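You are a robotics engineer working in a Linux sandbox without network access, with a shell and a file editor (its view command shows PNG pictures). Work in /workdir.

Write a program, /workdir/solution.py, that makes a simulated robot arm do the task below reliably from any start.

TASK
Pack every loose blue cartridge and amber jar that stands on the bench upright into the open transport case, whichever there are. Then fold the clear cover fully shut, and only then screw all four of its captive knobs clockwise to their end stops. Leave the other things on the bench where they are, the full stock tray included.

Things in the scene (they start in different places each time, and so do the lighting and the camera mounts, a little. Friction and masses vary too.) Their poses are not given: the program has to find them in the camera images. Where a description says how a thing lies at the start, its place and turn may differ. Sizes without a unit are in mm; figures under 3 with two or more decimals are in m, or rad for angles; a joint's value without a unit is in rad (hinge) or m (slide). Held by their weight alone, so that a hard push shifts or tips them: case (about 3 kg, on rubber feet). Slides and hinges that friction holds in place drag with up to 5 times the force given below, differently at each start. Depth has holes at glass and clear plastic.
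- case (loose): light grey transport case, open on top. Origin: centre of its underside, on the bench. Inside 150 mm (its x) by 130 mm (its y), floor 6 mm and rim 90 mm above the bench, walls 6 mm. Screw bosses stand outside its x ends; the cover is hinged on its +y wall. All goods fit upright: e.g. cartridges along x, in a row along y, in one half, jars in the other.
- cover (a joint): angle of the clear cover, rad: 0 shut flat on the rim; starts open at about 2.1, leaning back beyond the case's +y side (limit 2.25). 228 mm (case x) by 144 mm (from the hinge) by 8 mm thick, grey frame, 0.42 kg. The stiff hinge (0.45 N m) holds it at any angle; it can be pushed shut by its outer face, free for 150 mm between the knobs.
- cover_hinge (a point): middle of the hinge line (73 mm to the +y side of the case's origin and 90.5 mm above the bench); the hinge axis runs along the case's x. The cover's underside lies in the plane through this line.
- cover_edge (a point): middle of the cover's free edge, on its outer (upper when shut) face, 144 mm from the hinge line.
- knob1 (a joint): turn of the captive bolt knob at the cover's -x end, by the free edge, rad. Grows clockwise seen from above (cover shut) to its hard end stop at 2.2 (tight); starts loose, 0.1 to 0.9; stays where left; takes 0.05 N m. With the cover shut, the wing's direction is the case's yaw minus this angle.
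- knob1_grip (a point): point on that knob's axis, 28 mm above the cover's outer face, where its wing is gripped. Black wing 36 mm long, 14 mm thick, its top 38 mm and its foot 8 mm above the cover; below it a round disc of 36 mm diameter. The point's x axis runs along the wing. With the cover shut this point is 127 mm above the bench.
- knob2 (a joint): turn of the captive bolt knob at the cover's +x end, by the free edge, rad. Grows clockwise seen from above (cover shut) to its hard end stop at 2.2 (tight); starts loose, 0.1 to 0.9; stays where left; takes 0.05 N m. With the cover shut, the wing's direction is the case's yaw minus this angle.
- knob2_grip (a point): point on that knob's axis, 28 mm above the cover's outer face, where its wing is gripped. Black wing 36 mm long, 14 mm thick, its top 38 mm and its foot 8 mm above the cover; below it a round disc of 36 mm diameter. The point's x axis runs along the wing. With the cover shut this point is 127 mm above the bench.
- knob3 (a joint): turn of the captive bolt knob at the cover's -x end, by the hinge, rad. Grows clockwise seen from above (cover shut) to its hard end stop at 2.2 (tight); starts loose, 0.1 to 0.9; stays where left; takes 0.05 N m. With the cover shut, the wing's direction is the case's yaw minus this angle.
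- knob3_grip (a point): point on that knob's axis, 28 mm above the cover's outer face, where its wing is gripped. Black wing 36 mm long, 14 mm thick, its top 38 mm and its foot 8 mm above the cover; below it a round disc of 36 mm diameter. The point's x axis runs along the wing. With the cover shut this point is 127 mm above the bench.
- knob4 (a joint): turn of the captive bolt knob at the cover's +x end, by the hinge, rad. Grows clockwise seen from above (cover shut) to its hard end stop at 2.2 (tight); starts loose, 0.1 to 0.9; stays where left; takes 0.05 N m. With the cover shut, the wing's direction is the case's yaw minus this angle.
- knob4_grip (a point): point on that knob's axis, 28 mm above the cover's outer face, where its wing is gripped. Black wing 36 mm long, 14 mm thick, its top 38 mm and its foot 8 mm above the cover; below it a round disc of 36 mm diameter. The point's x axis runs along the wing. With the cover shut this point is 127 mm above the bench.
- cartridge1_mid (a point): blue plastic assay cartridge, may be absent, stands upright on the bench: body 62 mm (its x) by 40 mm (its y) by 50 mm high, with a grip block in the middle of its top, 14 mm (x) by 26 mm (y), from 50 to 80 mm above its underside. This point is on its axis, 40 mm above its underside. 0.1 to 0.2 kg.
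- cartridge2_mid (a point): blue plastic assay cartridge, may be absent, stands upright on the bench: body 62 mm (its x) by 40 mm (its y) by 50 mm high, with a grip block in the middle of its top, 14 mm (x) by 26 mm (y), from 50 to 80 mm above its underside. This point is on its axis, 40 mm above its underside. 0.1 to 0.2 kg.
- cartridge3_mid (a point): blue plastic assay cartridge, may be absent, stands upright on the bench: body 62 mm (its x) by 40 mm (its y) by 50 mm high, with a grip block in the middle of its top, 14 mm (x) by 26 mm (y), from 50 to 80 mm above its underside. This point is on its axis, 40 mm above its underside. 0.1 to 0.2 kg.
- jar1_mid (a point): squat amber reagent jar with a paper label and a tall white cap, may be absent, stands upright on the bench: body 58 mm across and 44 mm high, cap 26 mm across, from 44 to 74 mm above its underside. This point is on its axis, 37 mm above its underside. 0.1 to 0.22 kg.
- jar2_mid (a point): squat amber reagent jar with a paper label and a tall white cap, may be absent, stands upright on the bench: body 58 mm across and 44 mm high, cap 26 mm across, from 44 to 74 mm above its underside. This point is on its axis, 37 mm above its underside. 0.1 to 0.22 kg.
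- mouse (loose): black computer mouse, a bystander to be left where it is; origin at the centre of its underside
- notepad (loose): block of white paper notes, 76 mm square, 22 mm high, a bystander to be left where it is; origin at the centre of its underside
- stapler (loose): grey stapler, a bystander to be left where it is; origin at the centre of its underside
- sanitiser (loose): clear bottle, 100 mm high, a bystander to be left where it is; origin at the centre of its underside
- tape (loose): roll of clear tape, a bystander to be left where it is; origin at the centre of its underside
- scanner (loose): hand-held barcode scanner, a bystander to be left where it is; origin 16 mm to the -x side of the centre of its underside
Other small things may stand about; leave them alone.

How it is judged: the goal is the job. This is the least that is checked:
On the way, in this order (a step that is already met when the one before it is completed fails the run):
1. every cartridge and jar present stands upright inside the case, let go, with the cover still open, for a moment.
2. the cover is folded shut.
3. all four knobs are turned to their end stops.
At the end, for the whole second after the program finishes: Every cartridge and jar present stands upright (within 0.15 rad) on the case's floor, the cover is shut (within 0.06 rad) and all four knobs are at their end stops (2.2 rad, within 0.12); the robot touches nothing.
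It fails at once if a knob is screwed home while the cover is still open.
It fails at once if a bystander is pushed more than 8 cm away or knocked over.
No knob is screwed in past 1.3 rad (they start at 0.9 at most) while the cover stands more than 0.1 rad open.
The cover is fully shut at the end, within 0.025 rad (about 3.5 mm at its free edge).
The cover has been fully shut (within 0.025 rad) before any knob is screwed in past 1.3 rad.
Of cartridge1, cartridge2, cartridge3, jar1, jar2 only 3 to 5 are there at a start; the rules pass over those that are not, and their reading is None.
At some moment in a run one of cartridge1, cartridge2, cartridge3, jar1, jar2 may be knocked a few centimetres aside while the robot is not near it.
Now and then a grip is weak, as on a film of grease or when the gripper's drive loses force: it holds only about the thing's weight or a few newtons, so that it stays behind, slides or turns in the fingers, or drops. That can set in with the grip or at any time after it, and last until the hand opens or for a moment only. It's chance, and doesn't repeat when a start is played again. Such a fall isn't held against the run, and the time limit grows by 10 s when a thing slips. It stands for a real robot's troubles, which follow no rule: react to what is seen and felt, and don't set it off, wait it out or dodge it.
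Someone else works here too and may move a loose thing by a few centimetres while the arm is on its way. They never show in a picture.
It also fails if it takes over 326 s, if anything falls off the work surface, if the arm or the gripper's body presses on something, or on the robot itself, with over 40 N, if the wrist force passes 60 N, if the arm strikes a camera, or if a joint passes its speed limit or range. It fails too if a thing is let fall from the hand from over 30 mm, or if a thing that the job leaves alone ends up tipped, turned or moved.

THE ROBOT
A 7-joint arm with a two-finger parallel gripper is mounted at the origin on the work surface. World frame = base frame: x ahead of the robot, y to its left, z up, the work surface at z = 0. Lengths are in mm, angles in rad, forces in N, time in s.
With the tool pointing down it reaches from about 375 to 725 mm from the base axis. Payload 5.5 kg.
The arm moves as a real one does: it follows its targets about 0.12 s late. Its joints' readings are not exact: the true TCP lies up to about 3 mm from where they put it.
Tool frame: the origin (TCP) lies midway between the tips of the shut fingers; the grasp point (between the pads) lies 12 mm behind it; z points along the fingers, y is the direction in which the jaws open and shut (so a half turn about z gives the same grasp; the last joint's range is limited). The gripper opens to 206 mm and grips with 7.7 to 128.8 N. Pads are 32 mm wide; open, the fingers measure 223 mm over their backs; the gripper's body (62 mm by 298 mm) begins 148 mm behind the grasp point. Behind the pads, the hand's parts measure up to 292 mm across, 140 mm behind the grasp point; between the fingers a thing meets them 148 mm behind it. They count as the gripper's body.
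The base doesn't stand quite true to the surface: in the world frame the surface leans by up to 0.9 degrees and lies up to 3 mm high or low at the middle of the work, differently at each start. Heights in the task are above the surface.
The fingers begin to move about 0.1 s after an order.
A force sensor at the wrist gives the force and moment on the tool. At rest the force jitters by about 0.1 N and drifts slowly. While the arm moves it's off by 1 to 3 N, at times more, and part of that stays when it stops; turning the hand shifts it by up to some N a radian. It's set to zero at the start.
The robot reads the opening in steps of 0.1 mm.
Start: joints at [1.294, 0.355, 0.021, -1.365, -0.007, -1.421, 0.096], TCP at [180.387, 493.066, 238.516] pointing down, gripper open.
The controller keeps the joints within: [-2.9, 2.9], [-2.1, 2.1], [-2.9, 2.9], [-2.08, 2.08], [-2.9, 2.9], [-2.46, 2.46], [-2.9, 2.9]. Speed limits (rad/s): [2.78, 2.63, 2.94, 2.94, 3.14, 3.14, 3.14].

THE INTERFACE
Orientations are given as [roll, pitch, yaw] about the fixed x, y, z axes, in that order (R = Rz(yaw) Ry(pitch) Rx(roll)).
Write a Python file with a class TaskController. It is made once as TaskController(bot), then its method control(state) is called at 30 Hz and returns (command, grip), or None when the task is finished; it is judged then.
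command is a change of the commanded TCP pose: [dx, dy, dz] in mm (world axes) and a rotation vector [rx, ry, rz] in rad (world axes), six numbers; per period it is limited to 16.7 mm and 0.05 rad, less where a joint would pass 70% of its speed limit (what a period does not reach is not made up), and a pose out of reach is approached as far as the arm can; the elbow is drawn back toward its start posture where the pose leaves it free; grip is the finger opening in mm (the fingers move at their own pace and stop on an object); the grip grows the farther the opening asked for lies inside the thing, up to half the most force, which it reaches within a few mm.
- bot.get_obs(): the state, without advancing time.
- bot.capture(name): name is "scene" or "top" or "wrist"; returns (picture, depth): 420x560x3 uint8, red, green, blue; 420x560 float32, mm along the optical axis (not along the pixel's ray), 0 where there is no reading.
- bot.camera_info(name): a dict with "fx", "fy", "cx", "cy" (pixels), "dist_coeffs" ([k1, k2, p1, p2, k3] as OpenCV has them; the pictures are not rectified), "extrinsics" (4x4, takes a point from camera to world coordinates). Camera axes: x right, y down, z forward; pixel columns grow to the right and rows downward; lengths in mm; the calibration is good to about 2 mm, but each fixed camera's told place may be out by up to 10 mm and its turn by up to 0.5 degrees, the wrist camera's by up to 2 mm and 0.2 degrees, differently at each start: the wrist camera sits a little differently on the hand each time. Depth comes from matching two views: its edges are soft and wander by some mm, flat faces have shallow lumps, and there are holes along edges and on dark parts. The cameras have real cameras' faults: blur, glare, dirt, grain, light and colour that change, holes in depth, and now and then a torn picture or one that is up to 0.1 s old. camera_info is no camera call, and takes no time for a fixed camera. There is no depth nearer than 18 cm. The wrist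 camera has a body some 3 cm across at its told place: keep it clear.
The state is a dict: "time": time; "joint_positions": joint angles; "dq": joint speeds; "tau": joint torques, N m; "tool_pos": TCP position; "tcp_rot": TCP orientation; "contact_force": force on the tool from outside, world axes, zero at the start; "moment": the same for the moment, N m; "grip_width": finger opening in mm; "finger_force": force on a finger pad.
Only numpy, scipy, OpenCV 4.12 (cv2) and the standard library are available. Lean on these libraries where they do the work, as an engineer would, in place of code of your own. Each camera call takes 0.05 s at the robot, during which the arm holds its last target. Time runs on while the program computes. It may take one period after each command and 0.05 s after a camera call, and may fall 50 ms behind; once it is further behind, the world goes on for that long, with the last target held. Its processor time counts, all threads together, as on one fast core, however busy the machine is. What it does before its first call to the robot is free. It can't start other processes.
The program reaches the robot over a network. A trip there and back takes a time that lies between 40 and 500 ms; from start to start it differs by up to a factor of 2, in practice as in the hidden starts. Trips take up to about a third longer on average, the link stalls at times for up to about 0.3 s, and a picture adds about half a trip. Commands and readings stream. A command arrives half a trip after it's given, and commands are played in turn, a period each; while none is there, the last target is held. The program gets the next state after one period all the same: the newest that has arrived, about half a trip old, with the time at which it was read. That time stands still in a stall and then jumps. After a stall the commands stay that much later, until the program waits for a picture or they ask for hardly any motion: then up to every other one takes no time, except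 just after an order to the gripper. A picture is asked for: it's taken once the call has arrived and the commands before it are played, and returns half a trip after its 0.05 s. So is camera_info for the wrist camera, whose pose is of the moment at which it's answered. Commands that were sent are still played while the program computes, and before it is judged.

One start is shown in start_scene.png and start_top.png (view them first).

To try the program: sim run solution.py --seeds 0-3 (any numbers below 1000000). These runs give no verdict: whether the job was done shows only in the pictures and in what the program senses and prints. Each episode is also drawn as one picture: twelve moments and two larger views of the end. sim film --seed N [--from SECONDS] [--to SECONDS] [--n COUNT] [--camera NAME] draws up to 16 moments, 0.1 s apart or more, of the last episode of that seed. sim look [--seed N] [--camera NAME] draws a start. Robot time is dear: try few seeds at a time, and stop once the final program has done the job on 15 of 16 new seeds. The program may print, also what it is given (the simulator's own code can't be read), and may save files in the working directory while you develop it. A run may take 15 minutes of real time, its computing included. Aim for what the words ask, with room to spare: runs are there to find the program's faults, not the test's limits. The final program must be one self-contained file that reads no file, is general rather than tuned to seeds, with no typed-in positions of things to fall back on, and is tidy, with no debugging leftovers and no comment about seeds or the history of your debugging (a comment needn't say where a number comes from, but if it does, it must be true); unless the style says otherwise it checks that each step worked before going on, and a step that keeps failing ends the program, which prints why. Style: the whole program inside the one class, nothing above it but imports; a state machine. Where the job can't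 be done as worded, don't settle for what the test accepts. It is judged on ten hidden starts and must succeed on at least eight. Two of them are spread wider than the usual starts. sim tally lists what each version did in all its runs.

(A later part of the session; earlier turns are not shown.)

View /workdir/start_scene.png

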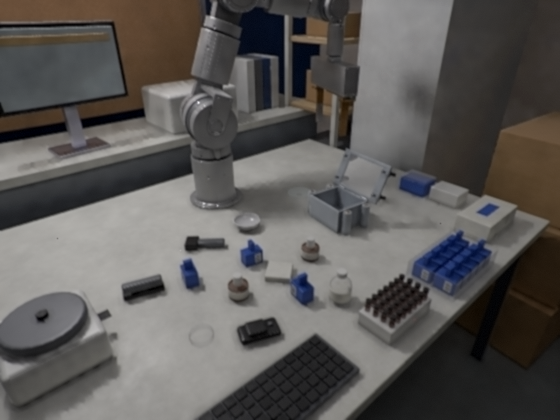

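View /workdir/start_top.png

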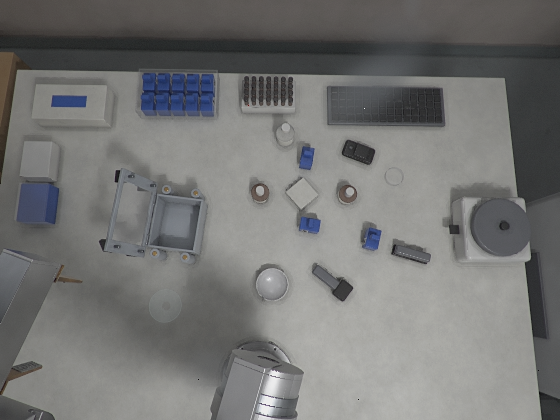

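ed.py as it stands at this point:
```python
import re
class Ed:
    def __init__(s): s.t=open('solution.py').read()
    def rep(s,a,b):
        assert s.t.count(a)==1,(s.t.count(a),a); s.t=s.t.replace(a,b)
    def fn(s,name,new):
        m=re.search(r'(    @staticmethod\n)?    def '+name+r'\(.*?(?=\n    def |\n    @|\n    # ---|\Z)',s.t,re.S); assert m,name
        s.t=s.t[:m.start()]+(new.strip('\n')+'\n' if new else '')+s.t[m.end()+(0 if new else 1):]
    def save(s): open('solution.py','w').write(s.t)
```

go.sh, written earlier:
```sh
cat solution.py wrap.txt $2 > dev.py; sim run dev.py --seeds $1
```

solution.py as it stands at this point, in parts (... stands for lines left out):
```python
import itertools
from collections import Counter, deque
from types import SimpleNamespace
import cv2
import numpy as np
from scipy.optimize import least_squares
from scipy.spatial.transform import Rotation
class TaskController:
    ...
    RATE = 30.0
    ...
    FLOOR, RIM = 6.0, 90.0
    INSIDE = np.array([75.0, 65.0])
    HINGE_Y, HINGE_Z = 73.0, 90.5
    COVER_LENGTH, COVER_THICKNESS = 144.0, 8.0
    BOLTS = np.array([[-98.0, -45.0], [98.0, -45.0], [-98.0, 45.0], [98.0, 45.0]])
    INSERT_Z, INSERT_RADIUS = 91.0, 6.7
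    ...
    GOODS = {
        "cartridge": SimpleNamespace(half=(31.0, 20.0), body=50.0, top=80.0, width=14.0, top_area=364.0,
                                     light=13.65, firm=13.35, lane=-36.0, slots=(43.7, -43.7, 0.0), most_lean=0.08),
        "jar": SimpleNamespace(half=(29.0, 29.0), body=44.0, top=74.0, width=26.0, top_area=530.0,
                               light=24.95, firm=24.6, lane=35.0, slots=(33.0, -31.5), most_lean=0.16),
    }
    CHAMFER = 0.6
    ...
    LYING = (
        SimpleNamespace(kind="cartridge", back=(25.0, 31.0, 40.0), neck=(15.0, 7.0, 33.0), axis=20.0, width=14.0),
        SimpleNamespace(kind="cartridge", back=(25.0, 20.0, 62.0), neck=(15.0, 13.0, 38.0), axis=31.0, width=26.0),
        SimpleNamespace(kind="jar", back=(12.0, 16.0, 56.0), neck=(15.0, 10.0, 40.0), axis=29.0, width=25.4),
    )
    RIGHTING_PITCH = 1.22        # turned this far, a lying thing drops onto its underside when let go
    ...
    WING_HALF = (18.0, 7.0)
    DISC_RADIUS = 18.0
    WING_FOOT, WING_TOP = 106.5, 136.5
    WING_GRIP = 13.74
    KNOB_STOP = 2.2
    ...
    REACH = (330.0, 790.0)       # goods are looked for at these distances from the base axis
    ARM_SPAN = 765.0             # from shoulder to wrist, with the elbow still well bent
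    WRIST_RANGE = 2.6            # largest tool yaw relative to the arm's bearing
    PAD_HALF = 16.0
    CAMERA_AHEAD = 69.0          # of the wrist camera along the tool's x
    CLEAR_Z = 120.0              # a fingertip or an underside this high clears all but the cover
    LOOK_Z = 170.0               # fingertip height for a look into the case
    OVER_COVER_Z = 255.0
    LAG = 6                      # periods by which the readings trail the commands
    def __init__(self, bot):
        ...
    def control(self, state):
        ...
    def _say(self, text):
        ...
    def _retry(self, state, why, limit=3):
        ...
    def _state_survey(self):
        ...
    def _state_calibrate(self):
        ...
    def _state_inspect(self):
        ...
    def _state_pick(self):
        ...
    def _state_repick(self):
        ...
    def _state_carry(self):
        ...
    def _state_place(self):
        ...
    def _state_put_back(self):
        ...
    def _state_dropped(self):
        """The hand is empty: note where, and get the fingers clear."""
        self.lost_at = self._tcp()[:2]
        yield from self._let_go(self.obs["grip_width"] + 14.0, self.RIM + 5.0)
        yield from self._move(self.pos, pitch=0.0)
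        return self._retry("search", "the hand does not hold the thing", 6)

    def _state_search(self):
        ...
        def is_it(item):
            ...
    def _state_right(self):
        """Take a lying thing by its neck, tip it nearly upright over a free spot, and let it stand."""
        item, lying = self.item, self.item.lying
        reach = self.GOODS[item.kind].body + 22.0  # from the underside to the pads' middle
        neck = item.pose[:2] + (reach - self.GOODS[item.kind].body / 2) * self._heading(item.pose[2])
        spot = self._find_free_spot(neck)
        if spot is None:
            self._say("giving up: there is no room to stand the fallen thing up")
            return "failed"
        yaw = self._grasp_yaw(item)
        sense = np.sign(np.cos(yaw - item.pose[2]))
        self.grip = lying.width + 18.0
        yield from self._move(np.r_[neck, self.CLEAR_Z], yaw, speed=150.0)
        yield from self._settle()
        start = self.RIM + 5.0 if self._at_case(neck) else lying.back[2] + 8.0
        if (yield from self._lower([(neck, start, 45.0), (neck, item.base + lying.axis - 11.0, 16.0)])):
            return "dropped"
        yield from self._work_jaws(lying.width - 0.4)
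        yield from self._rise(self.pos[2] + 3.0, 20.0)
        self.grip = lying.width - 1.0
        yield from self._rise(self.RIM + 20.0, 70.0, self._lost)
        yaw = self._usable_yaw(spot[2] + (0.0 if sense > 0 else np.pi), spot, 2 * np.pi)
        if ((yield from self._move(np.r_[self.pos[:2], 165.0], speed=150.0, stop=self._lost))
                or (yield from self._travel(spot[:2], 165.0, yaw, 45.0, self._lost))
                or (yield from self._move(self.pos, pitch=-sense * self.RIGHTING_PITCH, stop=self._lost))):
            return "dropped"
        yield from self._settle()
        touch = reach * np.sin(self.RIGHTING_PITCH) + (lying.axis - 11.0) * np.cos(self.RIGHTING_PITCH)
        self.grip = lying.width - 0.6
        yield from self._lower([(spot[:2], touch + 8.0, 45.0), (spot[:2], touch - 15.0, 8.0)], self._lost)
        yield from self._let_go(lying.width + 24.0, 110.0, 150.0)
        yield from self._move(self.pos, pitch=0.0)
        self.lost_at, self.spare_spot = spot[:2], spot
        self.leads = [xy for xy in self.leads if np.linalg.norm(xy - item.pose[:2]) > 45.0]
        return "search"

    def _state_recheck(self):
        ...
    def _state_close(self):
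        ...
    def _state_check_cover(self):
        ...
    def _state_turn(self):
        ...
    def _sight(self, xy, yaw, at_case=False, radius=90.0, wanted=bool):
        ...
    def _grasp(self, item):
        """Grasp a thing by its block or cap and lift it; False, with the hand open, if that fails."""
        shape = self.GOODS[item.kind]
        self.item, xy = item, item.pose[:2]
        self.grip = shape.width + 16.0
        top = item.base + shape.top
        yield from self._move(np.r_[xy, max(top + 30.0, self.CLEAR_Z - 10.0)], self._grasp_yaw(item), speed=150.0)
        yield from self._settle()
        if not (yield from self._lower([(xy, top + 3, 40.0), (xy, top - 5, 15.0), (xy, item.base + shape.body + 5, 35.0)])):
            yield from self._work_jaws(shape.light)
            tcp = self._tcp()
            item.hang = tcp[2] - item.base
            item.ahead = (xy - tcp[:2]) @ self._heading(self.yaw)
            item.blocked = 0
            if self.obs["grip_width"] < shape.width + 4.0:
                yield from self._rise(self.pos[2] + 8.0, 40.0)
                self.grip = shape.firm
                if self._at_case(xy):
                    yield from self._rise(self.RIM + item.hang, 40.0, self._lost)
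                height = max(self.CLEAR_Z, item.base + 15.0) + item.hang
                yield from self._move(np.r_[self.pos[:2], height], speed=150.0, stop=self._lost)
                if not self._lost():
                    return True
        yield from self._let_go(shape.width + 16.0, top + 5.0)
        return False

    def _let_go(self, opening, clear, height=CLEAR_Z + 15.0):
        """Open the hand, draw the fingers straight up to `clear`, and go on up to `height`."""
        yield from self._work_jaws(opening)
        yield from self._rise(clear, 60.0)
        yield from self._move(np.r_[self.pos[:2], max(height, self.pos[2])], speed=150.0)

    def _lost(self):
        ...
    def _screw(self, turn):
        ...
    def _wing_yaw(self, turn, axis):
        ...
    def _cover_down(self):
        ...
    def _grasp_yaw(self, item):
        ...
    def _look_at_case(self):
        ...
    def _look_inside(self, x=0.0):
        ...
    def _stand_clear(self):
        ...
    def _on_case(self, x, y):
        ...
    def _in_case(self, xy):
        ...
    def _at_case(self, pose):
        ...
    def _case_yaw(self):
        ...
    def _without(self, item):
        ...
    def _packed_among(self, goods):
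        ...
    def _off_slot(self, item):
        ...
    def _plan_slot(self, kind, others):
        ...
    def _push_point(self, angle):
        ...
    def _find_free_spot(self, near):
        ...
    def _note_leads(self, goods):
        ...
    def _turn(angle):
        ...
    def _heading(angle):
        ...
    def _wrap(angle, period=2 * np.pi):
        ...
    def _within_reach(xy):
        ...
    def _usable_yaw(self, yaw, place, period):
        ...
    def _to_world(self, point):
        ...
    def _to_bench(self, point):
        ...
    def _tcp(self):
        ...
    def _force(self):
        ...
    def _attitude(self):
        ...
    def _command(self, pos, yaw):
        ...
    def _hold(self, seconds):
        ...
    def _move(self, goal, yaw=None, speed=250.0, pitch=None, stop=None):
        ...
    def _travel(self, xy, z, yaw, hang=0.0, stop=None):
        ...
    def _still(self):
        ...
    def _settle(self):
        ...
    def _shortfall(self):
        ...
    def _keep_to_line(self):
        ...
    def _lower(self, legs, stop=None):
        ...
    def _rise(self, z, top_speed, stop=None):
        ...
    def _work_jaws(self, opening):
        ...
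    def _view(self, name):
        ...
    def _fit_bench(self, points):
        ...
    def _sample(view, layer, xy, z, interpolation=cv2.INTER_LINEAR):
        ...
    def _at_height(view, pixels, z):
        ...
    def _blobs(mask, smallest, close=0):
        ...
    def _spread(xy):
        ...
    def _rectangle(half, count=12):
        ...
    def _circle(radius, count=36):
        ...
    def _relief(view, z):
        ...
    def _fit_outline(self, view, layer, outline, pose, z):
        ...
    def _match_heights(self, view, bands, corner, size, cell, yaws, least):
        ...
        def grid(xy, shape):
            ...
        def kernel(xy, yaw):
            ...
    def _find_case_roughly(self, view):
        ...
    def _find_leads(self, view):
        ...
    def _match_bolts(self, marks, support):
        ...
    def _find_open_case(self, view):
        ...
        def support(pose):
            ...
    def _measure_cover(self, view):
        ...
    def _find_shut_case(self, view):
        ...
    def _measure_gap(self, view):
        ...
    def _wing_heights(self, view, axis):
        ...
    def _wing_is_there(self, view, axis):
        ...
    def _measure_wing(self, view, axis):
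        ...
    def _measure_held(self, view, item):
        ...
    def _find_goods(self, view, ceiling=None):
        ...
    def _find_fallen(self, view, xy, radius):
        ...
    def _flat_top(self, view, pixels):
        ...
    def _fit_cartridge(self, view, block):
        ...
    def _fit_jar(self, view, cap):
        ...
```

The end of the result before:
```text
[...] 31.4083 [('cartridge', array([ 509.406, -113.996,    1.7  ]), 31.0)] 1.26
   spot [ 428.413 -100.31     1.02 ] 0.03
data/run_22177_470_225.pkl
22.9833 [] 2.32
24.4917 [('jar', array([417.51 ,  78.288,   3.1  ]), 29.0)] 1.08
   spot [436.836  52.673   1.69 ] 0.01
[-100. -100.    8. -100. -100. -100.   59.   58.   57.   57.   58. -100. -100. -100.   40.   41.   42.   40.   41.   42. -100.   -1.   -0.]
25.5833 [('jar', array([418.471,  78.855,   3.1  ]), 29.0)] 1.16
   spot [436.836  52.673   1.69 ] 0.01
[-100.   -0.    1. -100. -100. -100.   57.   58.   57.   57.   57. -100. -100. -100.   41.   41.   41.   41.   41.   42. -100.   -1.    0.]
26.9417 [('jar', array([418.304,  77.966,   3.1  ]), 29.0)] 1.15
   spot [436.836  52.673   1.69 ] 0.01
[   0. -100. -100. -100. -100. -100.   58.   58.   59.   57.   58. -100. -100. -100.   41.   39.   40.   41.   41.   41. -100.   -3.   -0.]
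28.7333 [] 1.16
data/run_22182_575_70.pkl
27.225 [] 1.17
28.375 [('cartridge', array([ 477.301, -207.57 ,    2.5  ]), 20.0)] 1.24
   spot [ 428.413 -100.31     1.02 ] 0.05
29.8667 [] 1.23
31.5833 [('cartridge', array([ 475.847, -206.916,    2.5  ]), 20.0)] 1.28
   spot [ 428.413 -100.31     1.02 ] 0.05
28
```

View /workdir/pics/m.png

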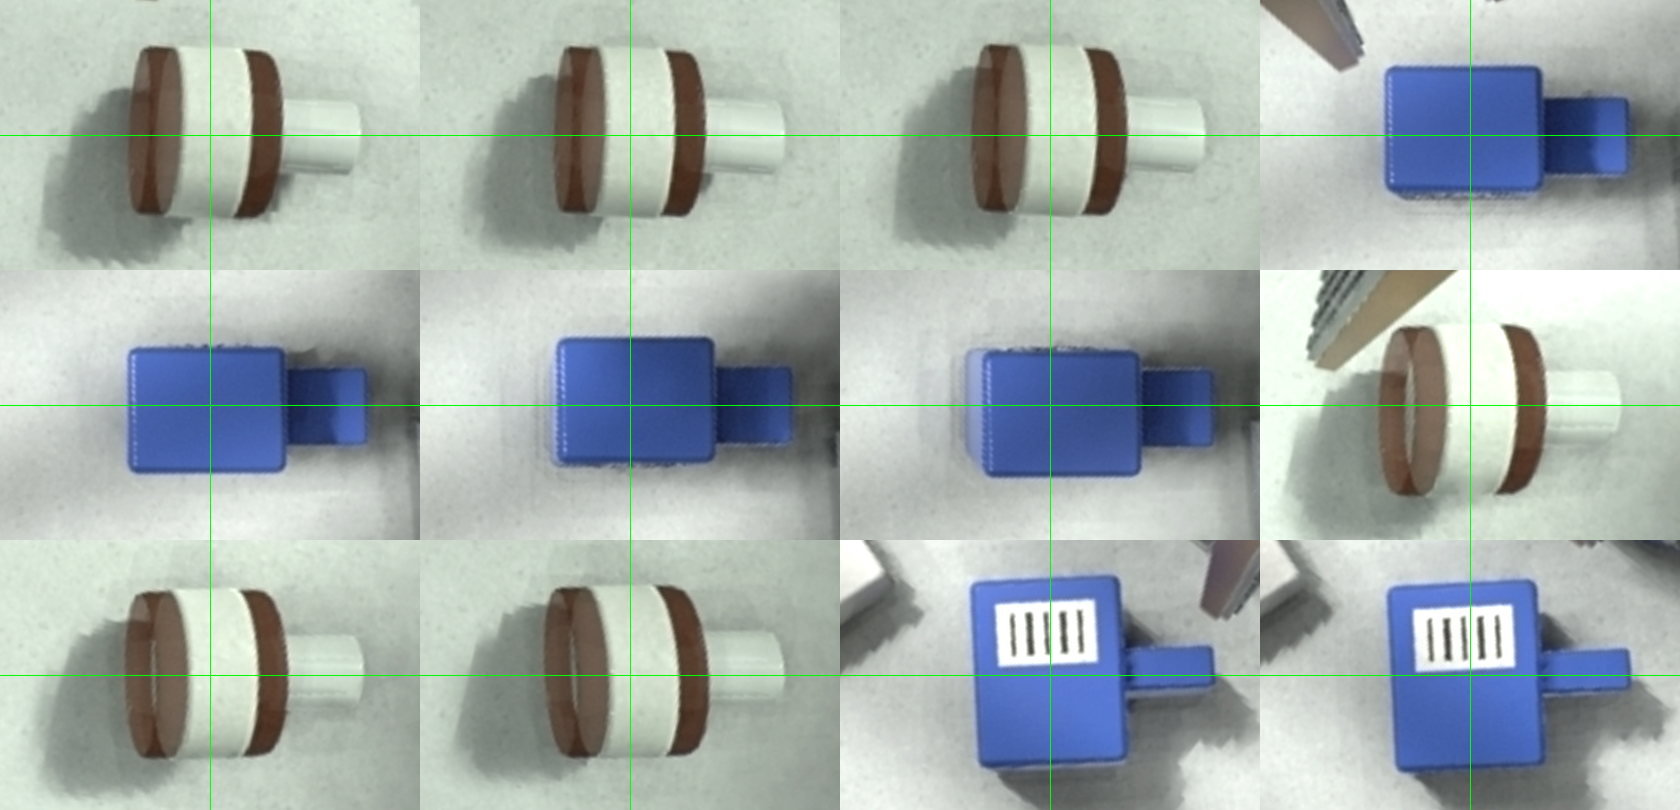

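```bash
cd /workdir; cat > e9.py <<'E'
from ed import Ed
e=Ed()
e.rep(".body + 22.0  # from",".body + 23.0  # from")
e.rep('''self._let_go(self.obs["grip_width"] + 14.0, self.RIM + 5.0)''','''self._let_go(self.grip if self.grip > 27.0 else self.grip + 14.0, self.RIM + 5.0)''')
e.rep("Grasp a thing by its block or cap and lift it; False, with the hand open, if that fails.","Grasp a thing by its block or cap and lift it; False if that fails.")
a=e.t.index("        if not (yield from self._lower([(xy, top + 3"); b=e.t.index("    def _let_go")
e.t=e.t[:a]+'''        if (yield from self._lower([(xy, top + 3, 40.0), (xy, top - 5, 15.0), (xy, item.base + shape.body + 5, 35.0)])):
            return False
        yield from self._work_jaws(shape.light)
        if self.obs["grip_width"] > shape.width + 4.0:
            return False
        tcp = self._tcp()
        item.hang = tcp[2] - item.base
        item.ahead = (xy - tcp[:2]) @ self._heading(self.yaw)
        item.blocked = 0
        yield from self._rise(self.pos[2] + 8.0, 40.0)
        self.grip = shape.firm
        if self._at_case(xy):
            yield from self._rise(self.RIM + item.hang, 40.0, self._lost)
        height = max(self.CLEAR_Z, item.base + 15.0) + item.hang
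        yield from self._move(np.r_[self.pos[:2], height], speed=150.0, stop=self._lost)
        return not self._lost()

'''+e.t[b:]
e.save()
E
python3 e9.py; time sh go.sh 11-12 inj1.txt
```

```text
seed 11: ran (249.12 s, 3.62 s of it while the program computed)
  peaks (forces smoothed over 0.04 s; joint_speed as a share of its limit): {'wrist_N': 29.39, 'joint_speed': 0.45}; upsets: ['jar2 knocked at 71.5 s']
  printed:
    0.0 calibrate;    shift [-1.23 -1.86 -0.31] [12.74  3.47]
    7.7 inspect;    packed [] case [484.34 226.2   -0.24] cov 1.98
    11.7 pick; 19.0 carry; 20.5 dropped; [ 21.5 s] the hand does not hold the thing; trying again
    21.5 search; [ 26.9 s] a thing lies on its side; trying again
    26.9 right; 50.2 search; 53.2 pick; 59.2 carry; 62.5 place; 70.6 inspect;    packed [('j', [45.5, 35.5], 0, 5.9)] case [484.37 225.5   -0.24] cov 1.98
    71.9 pick; 83.2 carry; INJ offset cartridge
    86.8 place; [ 90.9 s] the way into the case is blocked; trying again
    90.9 carry; INJ offset cartridge
    93.9 place; [ 97.5 s] the way into the case is blocked; trying again
    97.5 put_back; 109.7 inspect;    packed [('j', [45.6, 35.5], 0, 6.2)] case [484.33 226.21  -0.24] cov 1.98
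    112.6 pick; 124.1 carry; 127.8 place; 137.2 inspect;    packed [('c', [-34.9, 42.4], -0.0, 5.6), ('j', [45.5, 35.5], 0, 6.0)] case [483.81 226.01  -0.24] cov 1.98
    138.5 pick; 151.8 carry; 156.1 place; 161.8 dropped; [163.2 s] the hand does not hold the thing; trying again
    163.2 search; 165.1 inspect;    packed [('c', [-34.7, 42.3], 0.0, 5.7), ('c', [-34.4, -36.4], 0.0, 5.9), ('j', [45.4, 35.5], 0, 6.0)] case [484.18 225.83  -0.24] cov 1.98
    165.8 recheck; 168.8 inspect;    packed [('c', [-34.2, -35.1], 0.01, 6.0), ('c', [-35.4, 42.2], 0.0, 5.6), ('j', [45.5, 35.5], 0, 6.0)] case [484.78 226.45  -0.24] cov 1.98
    171.7 close; 185.9 check_cover;    wings [0.82 0.18 0.18 0.83] gap 0.0003 [483.73 227.49  -0.25]
    187.5 turn; [196.9 s] a knob did not come to its end stop; trying again
    196.9 check_cover;    wings [0.86 0.14 0.16 0.85] gap -0.0005 [483.13 226.93  -0.24]
    198.9 turn; 245.0 check_cover; [247.0 s] done: 3 things packed, cover shut, all knobs at their stops
       wings [2.22 2.2  2.26 2.21] gap -0.0 [484.26 227.39  -0.24]
    247.0 done; 
     peaks {'calibrate': 3, 'inspect': 3, 'pick': 31, 'carry': 4, 'dropped': 4, 'search': 4, 'right': 18, 'place': 22, 'put_back': 18, 'recheck': 4, 'close': 24, 'check_cover': 3, 'turn': 30, 'done': 1} ff [0, 13, 15, 23, 24, 33] Mz 0.77 q7 2.35
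     data/run_22757_470_225.pkl
seed 12: ran (321.86 s, 8.38 s of it while the program computed)
  peaks (forces smoothed over 0.04 s; joint_speed as a share of its limit): {'wrist_N': 29.76, 'joint_speed': 0.39}; upsets: ['cartridge2 knocked at 60.1 s']
  printed:
    0.0 calibrate;    shift [0.97 0.31 0.05] [ -1.8  -17.75]
    9.2 inspect;    packed [] case [572.87  52.22   0.2 ] cov 2.15
    13.1 pick; 24.2 carry; 25.0 dropped; [ 25.9 s] the hand does not hold the thing; trying again
    25.9 search; [ 32.3 s] a thing lies on its side; trying again
    32.3 right; 56.1 search; 59.0 pick; 67.7 carry; 72.5 place; 80.4 inspect;    packed [('c', [-35.6, 41.6], 0.0, 6.2)] case [571.54  52.69   0.21] cov 2.15
    81.7 pick; 93.2 carry; INJ offset cartridge
    96.0 place; [ 99.7 s] the way into the case is blocked; trying again
    99.7 carry; [100.8 s] the thing has turned in the fingers; trying again
    100.8 put_back; 110.4 inspect;    packed [('c', [-35.9, 41.0], 0.0, 6.2)] case [572.73  52.27   0.2 ] cov 2.15
    113.3 pick; 125.3 carry; 128.1 place; 136.5 inspect;    packed [('c', [-35.3, 40.7], -0.0, 6.3), ('c', [-34.8, -44.7], -0.03, 6.2)] case [572.36  52.53   0.21] cov 2.15
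    137.7 pick; 146.8 carry; 150.1 place; 154.4 dropped; [155.8 s] the hand does not hold the thing; trying again
    155.8 search; 157.1 inspect;    packed [('j', [25.2, 27.0], 0, 7.0), ('c', [-34.8, -44.6], -0.01, 6.4), ('c', [-39.6, 40.0], -0.12, 6.0)] case [572.4   52.35   0.21] cov 2.15
    158.0 pick; [163.8 s] a thing in the case is in the way; trying again
    163.8 repick; 174.1 carry; 176.4 place; 186.1 inspect;    packed [('c', [-35.4, -44.9], -0.0, 6.2), ('c', [-39.3, 40.0], -0.11, 6.1), ('j', [35.1, 32.7], 0, 6.7)] case [572.37  52.39   0.2 ] cov 2.15
    187.4 pick; 197.1 carry; 200.7 place; 209.1 inspect;    packed [('j', [35.1, 32.6], 0, 6.8), ('j', [35.1, -31.2], 0, 6.7), ('c', [-39.4, 39.8], -0.11, 6.2), ('c', [-35.1, -43.9], -0.01, 6.2)] case [571.9   52.39   0.2 ] cov 2.15
    210.1 pick; [215.9 s] a thing in the case is in the way; trying again
    215.9 repick; 226.5 carry; 227.7 place; 236.2 inspect;    packed [('j', [35.0, 32.6], 0, 6.8), ('j', [35.2, -31.1], 0, 6.7), ('c', [-35.5, 42.6], 0.0, 6.2), ('c', [-34.8, -44.8], -0.0, 6.4)] case [572.65  51.65   0.2 ] cov 2.15
    238.1 pick; 249.9 carry; 253.1 place; 261.4 inspect;    packed [('c', [-34.9, -0.8], -0.02, 6.7), ('c', [-35.0, -45.0], -0.0, 6.0), ('j', [35.1, 32.6], 0, 6.8), ('c', [-35.3, 42.6], -0.0, 6.2), ('j', [35.4, -31.2], 0, 6.7)] case [572.41  51.72   0.2 ] cov 2.15
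    263.4 pick; 269.4 inspect;    packed [('c', [-34.8, -44.4], -0.0, 6.1), ('c', [-35.2, -0.7], -0.01, 6.4), ('j', [35.0, 32.7], 0, 6.9), ('c', [-35.4, 42.7], 0.0, 6.2), ('j', [35.3, -31.0], 0, 6.8)] case [572.55  52.42   0.21] cov 2.15
    273.0 recheck; 276.4 inspect;    packed [('c', [-34.8, -45.1], -0.01, 6.3), ('c', [-34.7, -0.8], -0.01, 6.6), ('j', [35.1, 32.7], 0, 6.8), ('c', [-35.1, 42.7], 0.01, 6.2), ('j', [35.2, -31.3], 0, 6.6)] case [572.57  52.4    0.21] cov 2.15
    279.3 close; 294.7 check_cover;    wings [0.14 0.42 0.7  0.78] gap 0.0009 [570.62  51.82   0.2 ]
    295.8 turn; [305.0 s] a knob did not come to its end stop; trying again
    305.0 check_cover;    wings [0.16 0.44 0.71 0.79] gap -0.0 [571.89  52.3    0.2 ]
    307.6 turn; 
     peaks {'calibrate': 4, 'inspect': 4, 'pick': 32, 'carry': 5, 'dropped': 4, 'search': 4, 'right': 10, 'place': 26, 'put_back': 31, 'repick': 12, 'recheck': 3, 'close': 20, 'check_cover': 3, 'turn': 26} ff [0, 13, 18, 24, 33] Mz 0.68 q7 2.53
     data/run_22890_575_70.pkl
seed 11 drawn, picture: /workdir/pics/film_31_11.png
seed 12 drawn, picture: /workdir/pics/film_31_12.png
2 run

real	8m30.518s
user	0m0.039s
sys	0m0.020s
```

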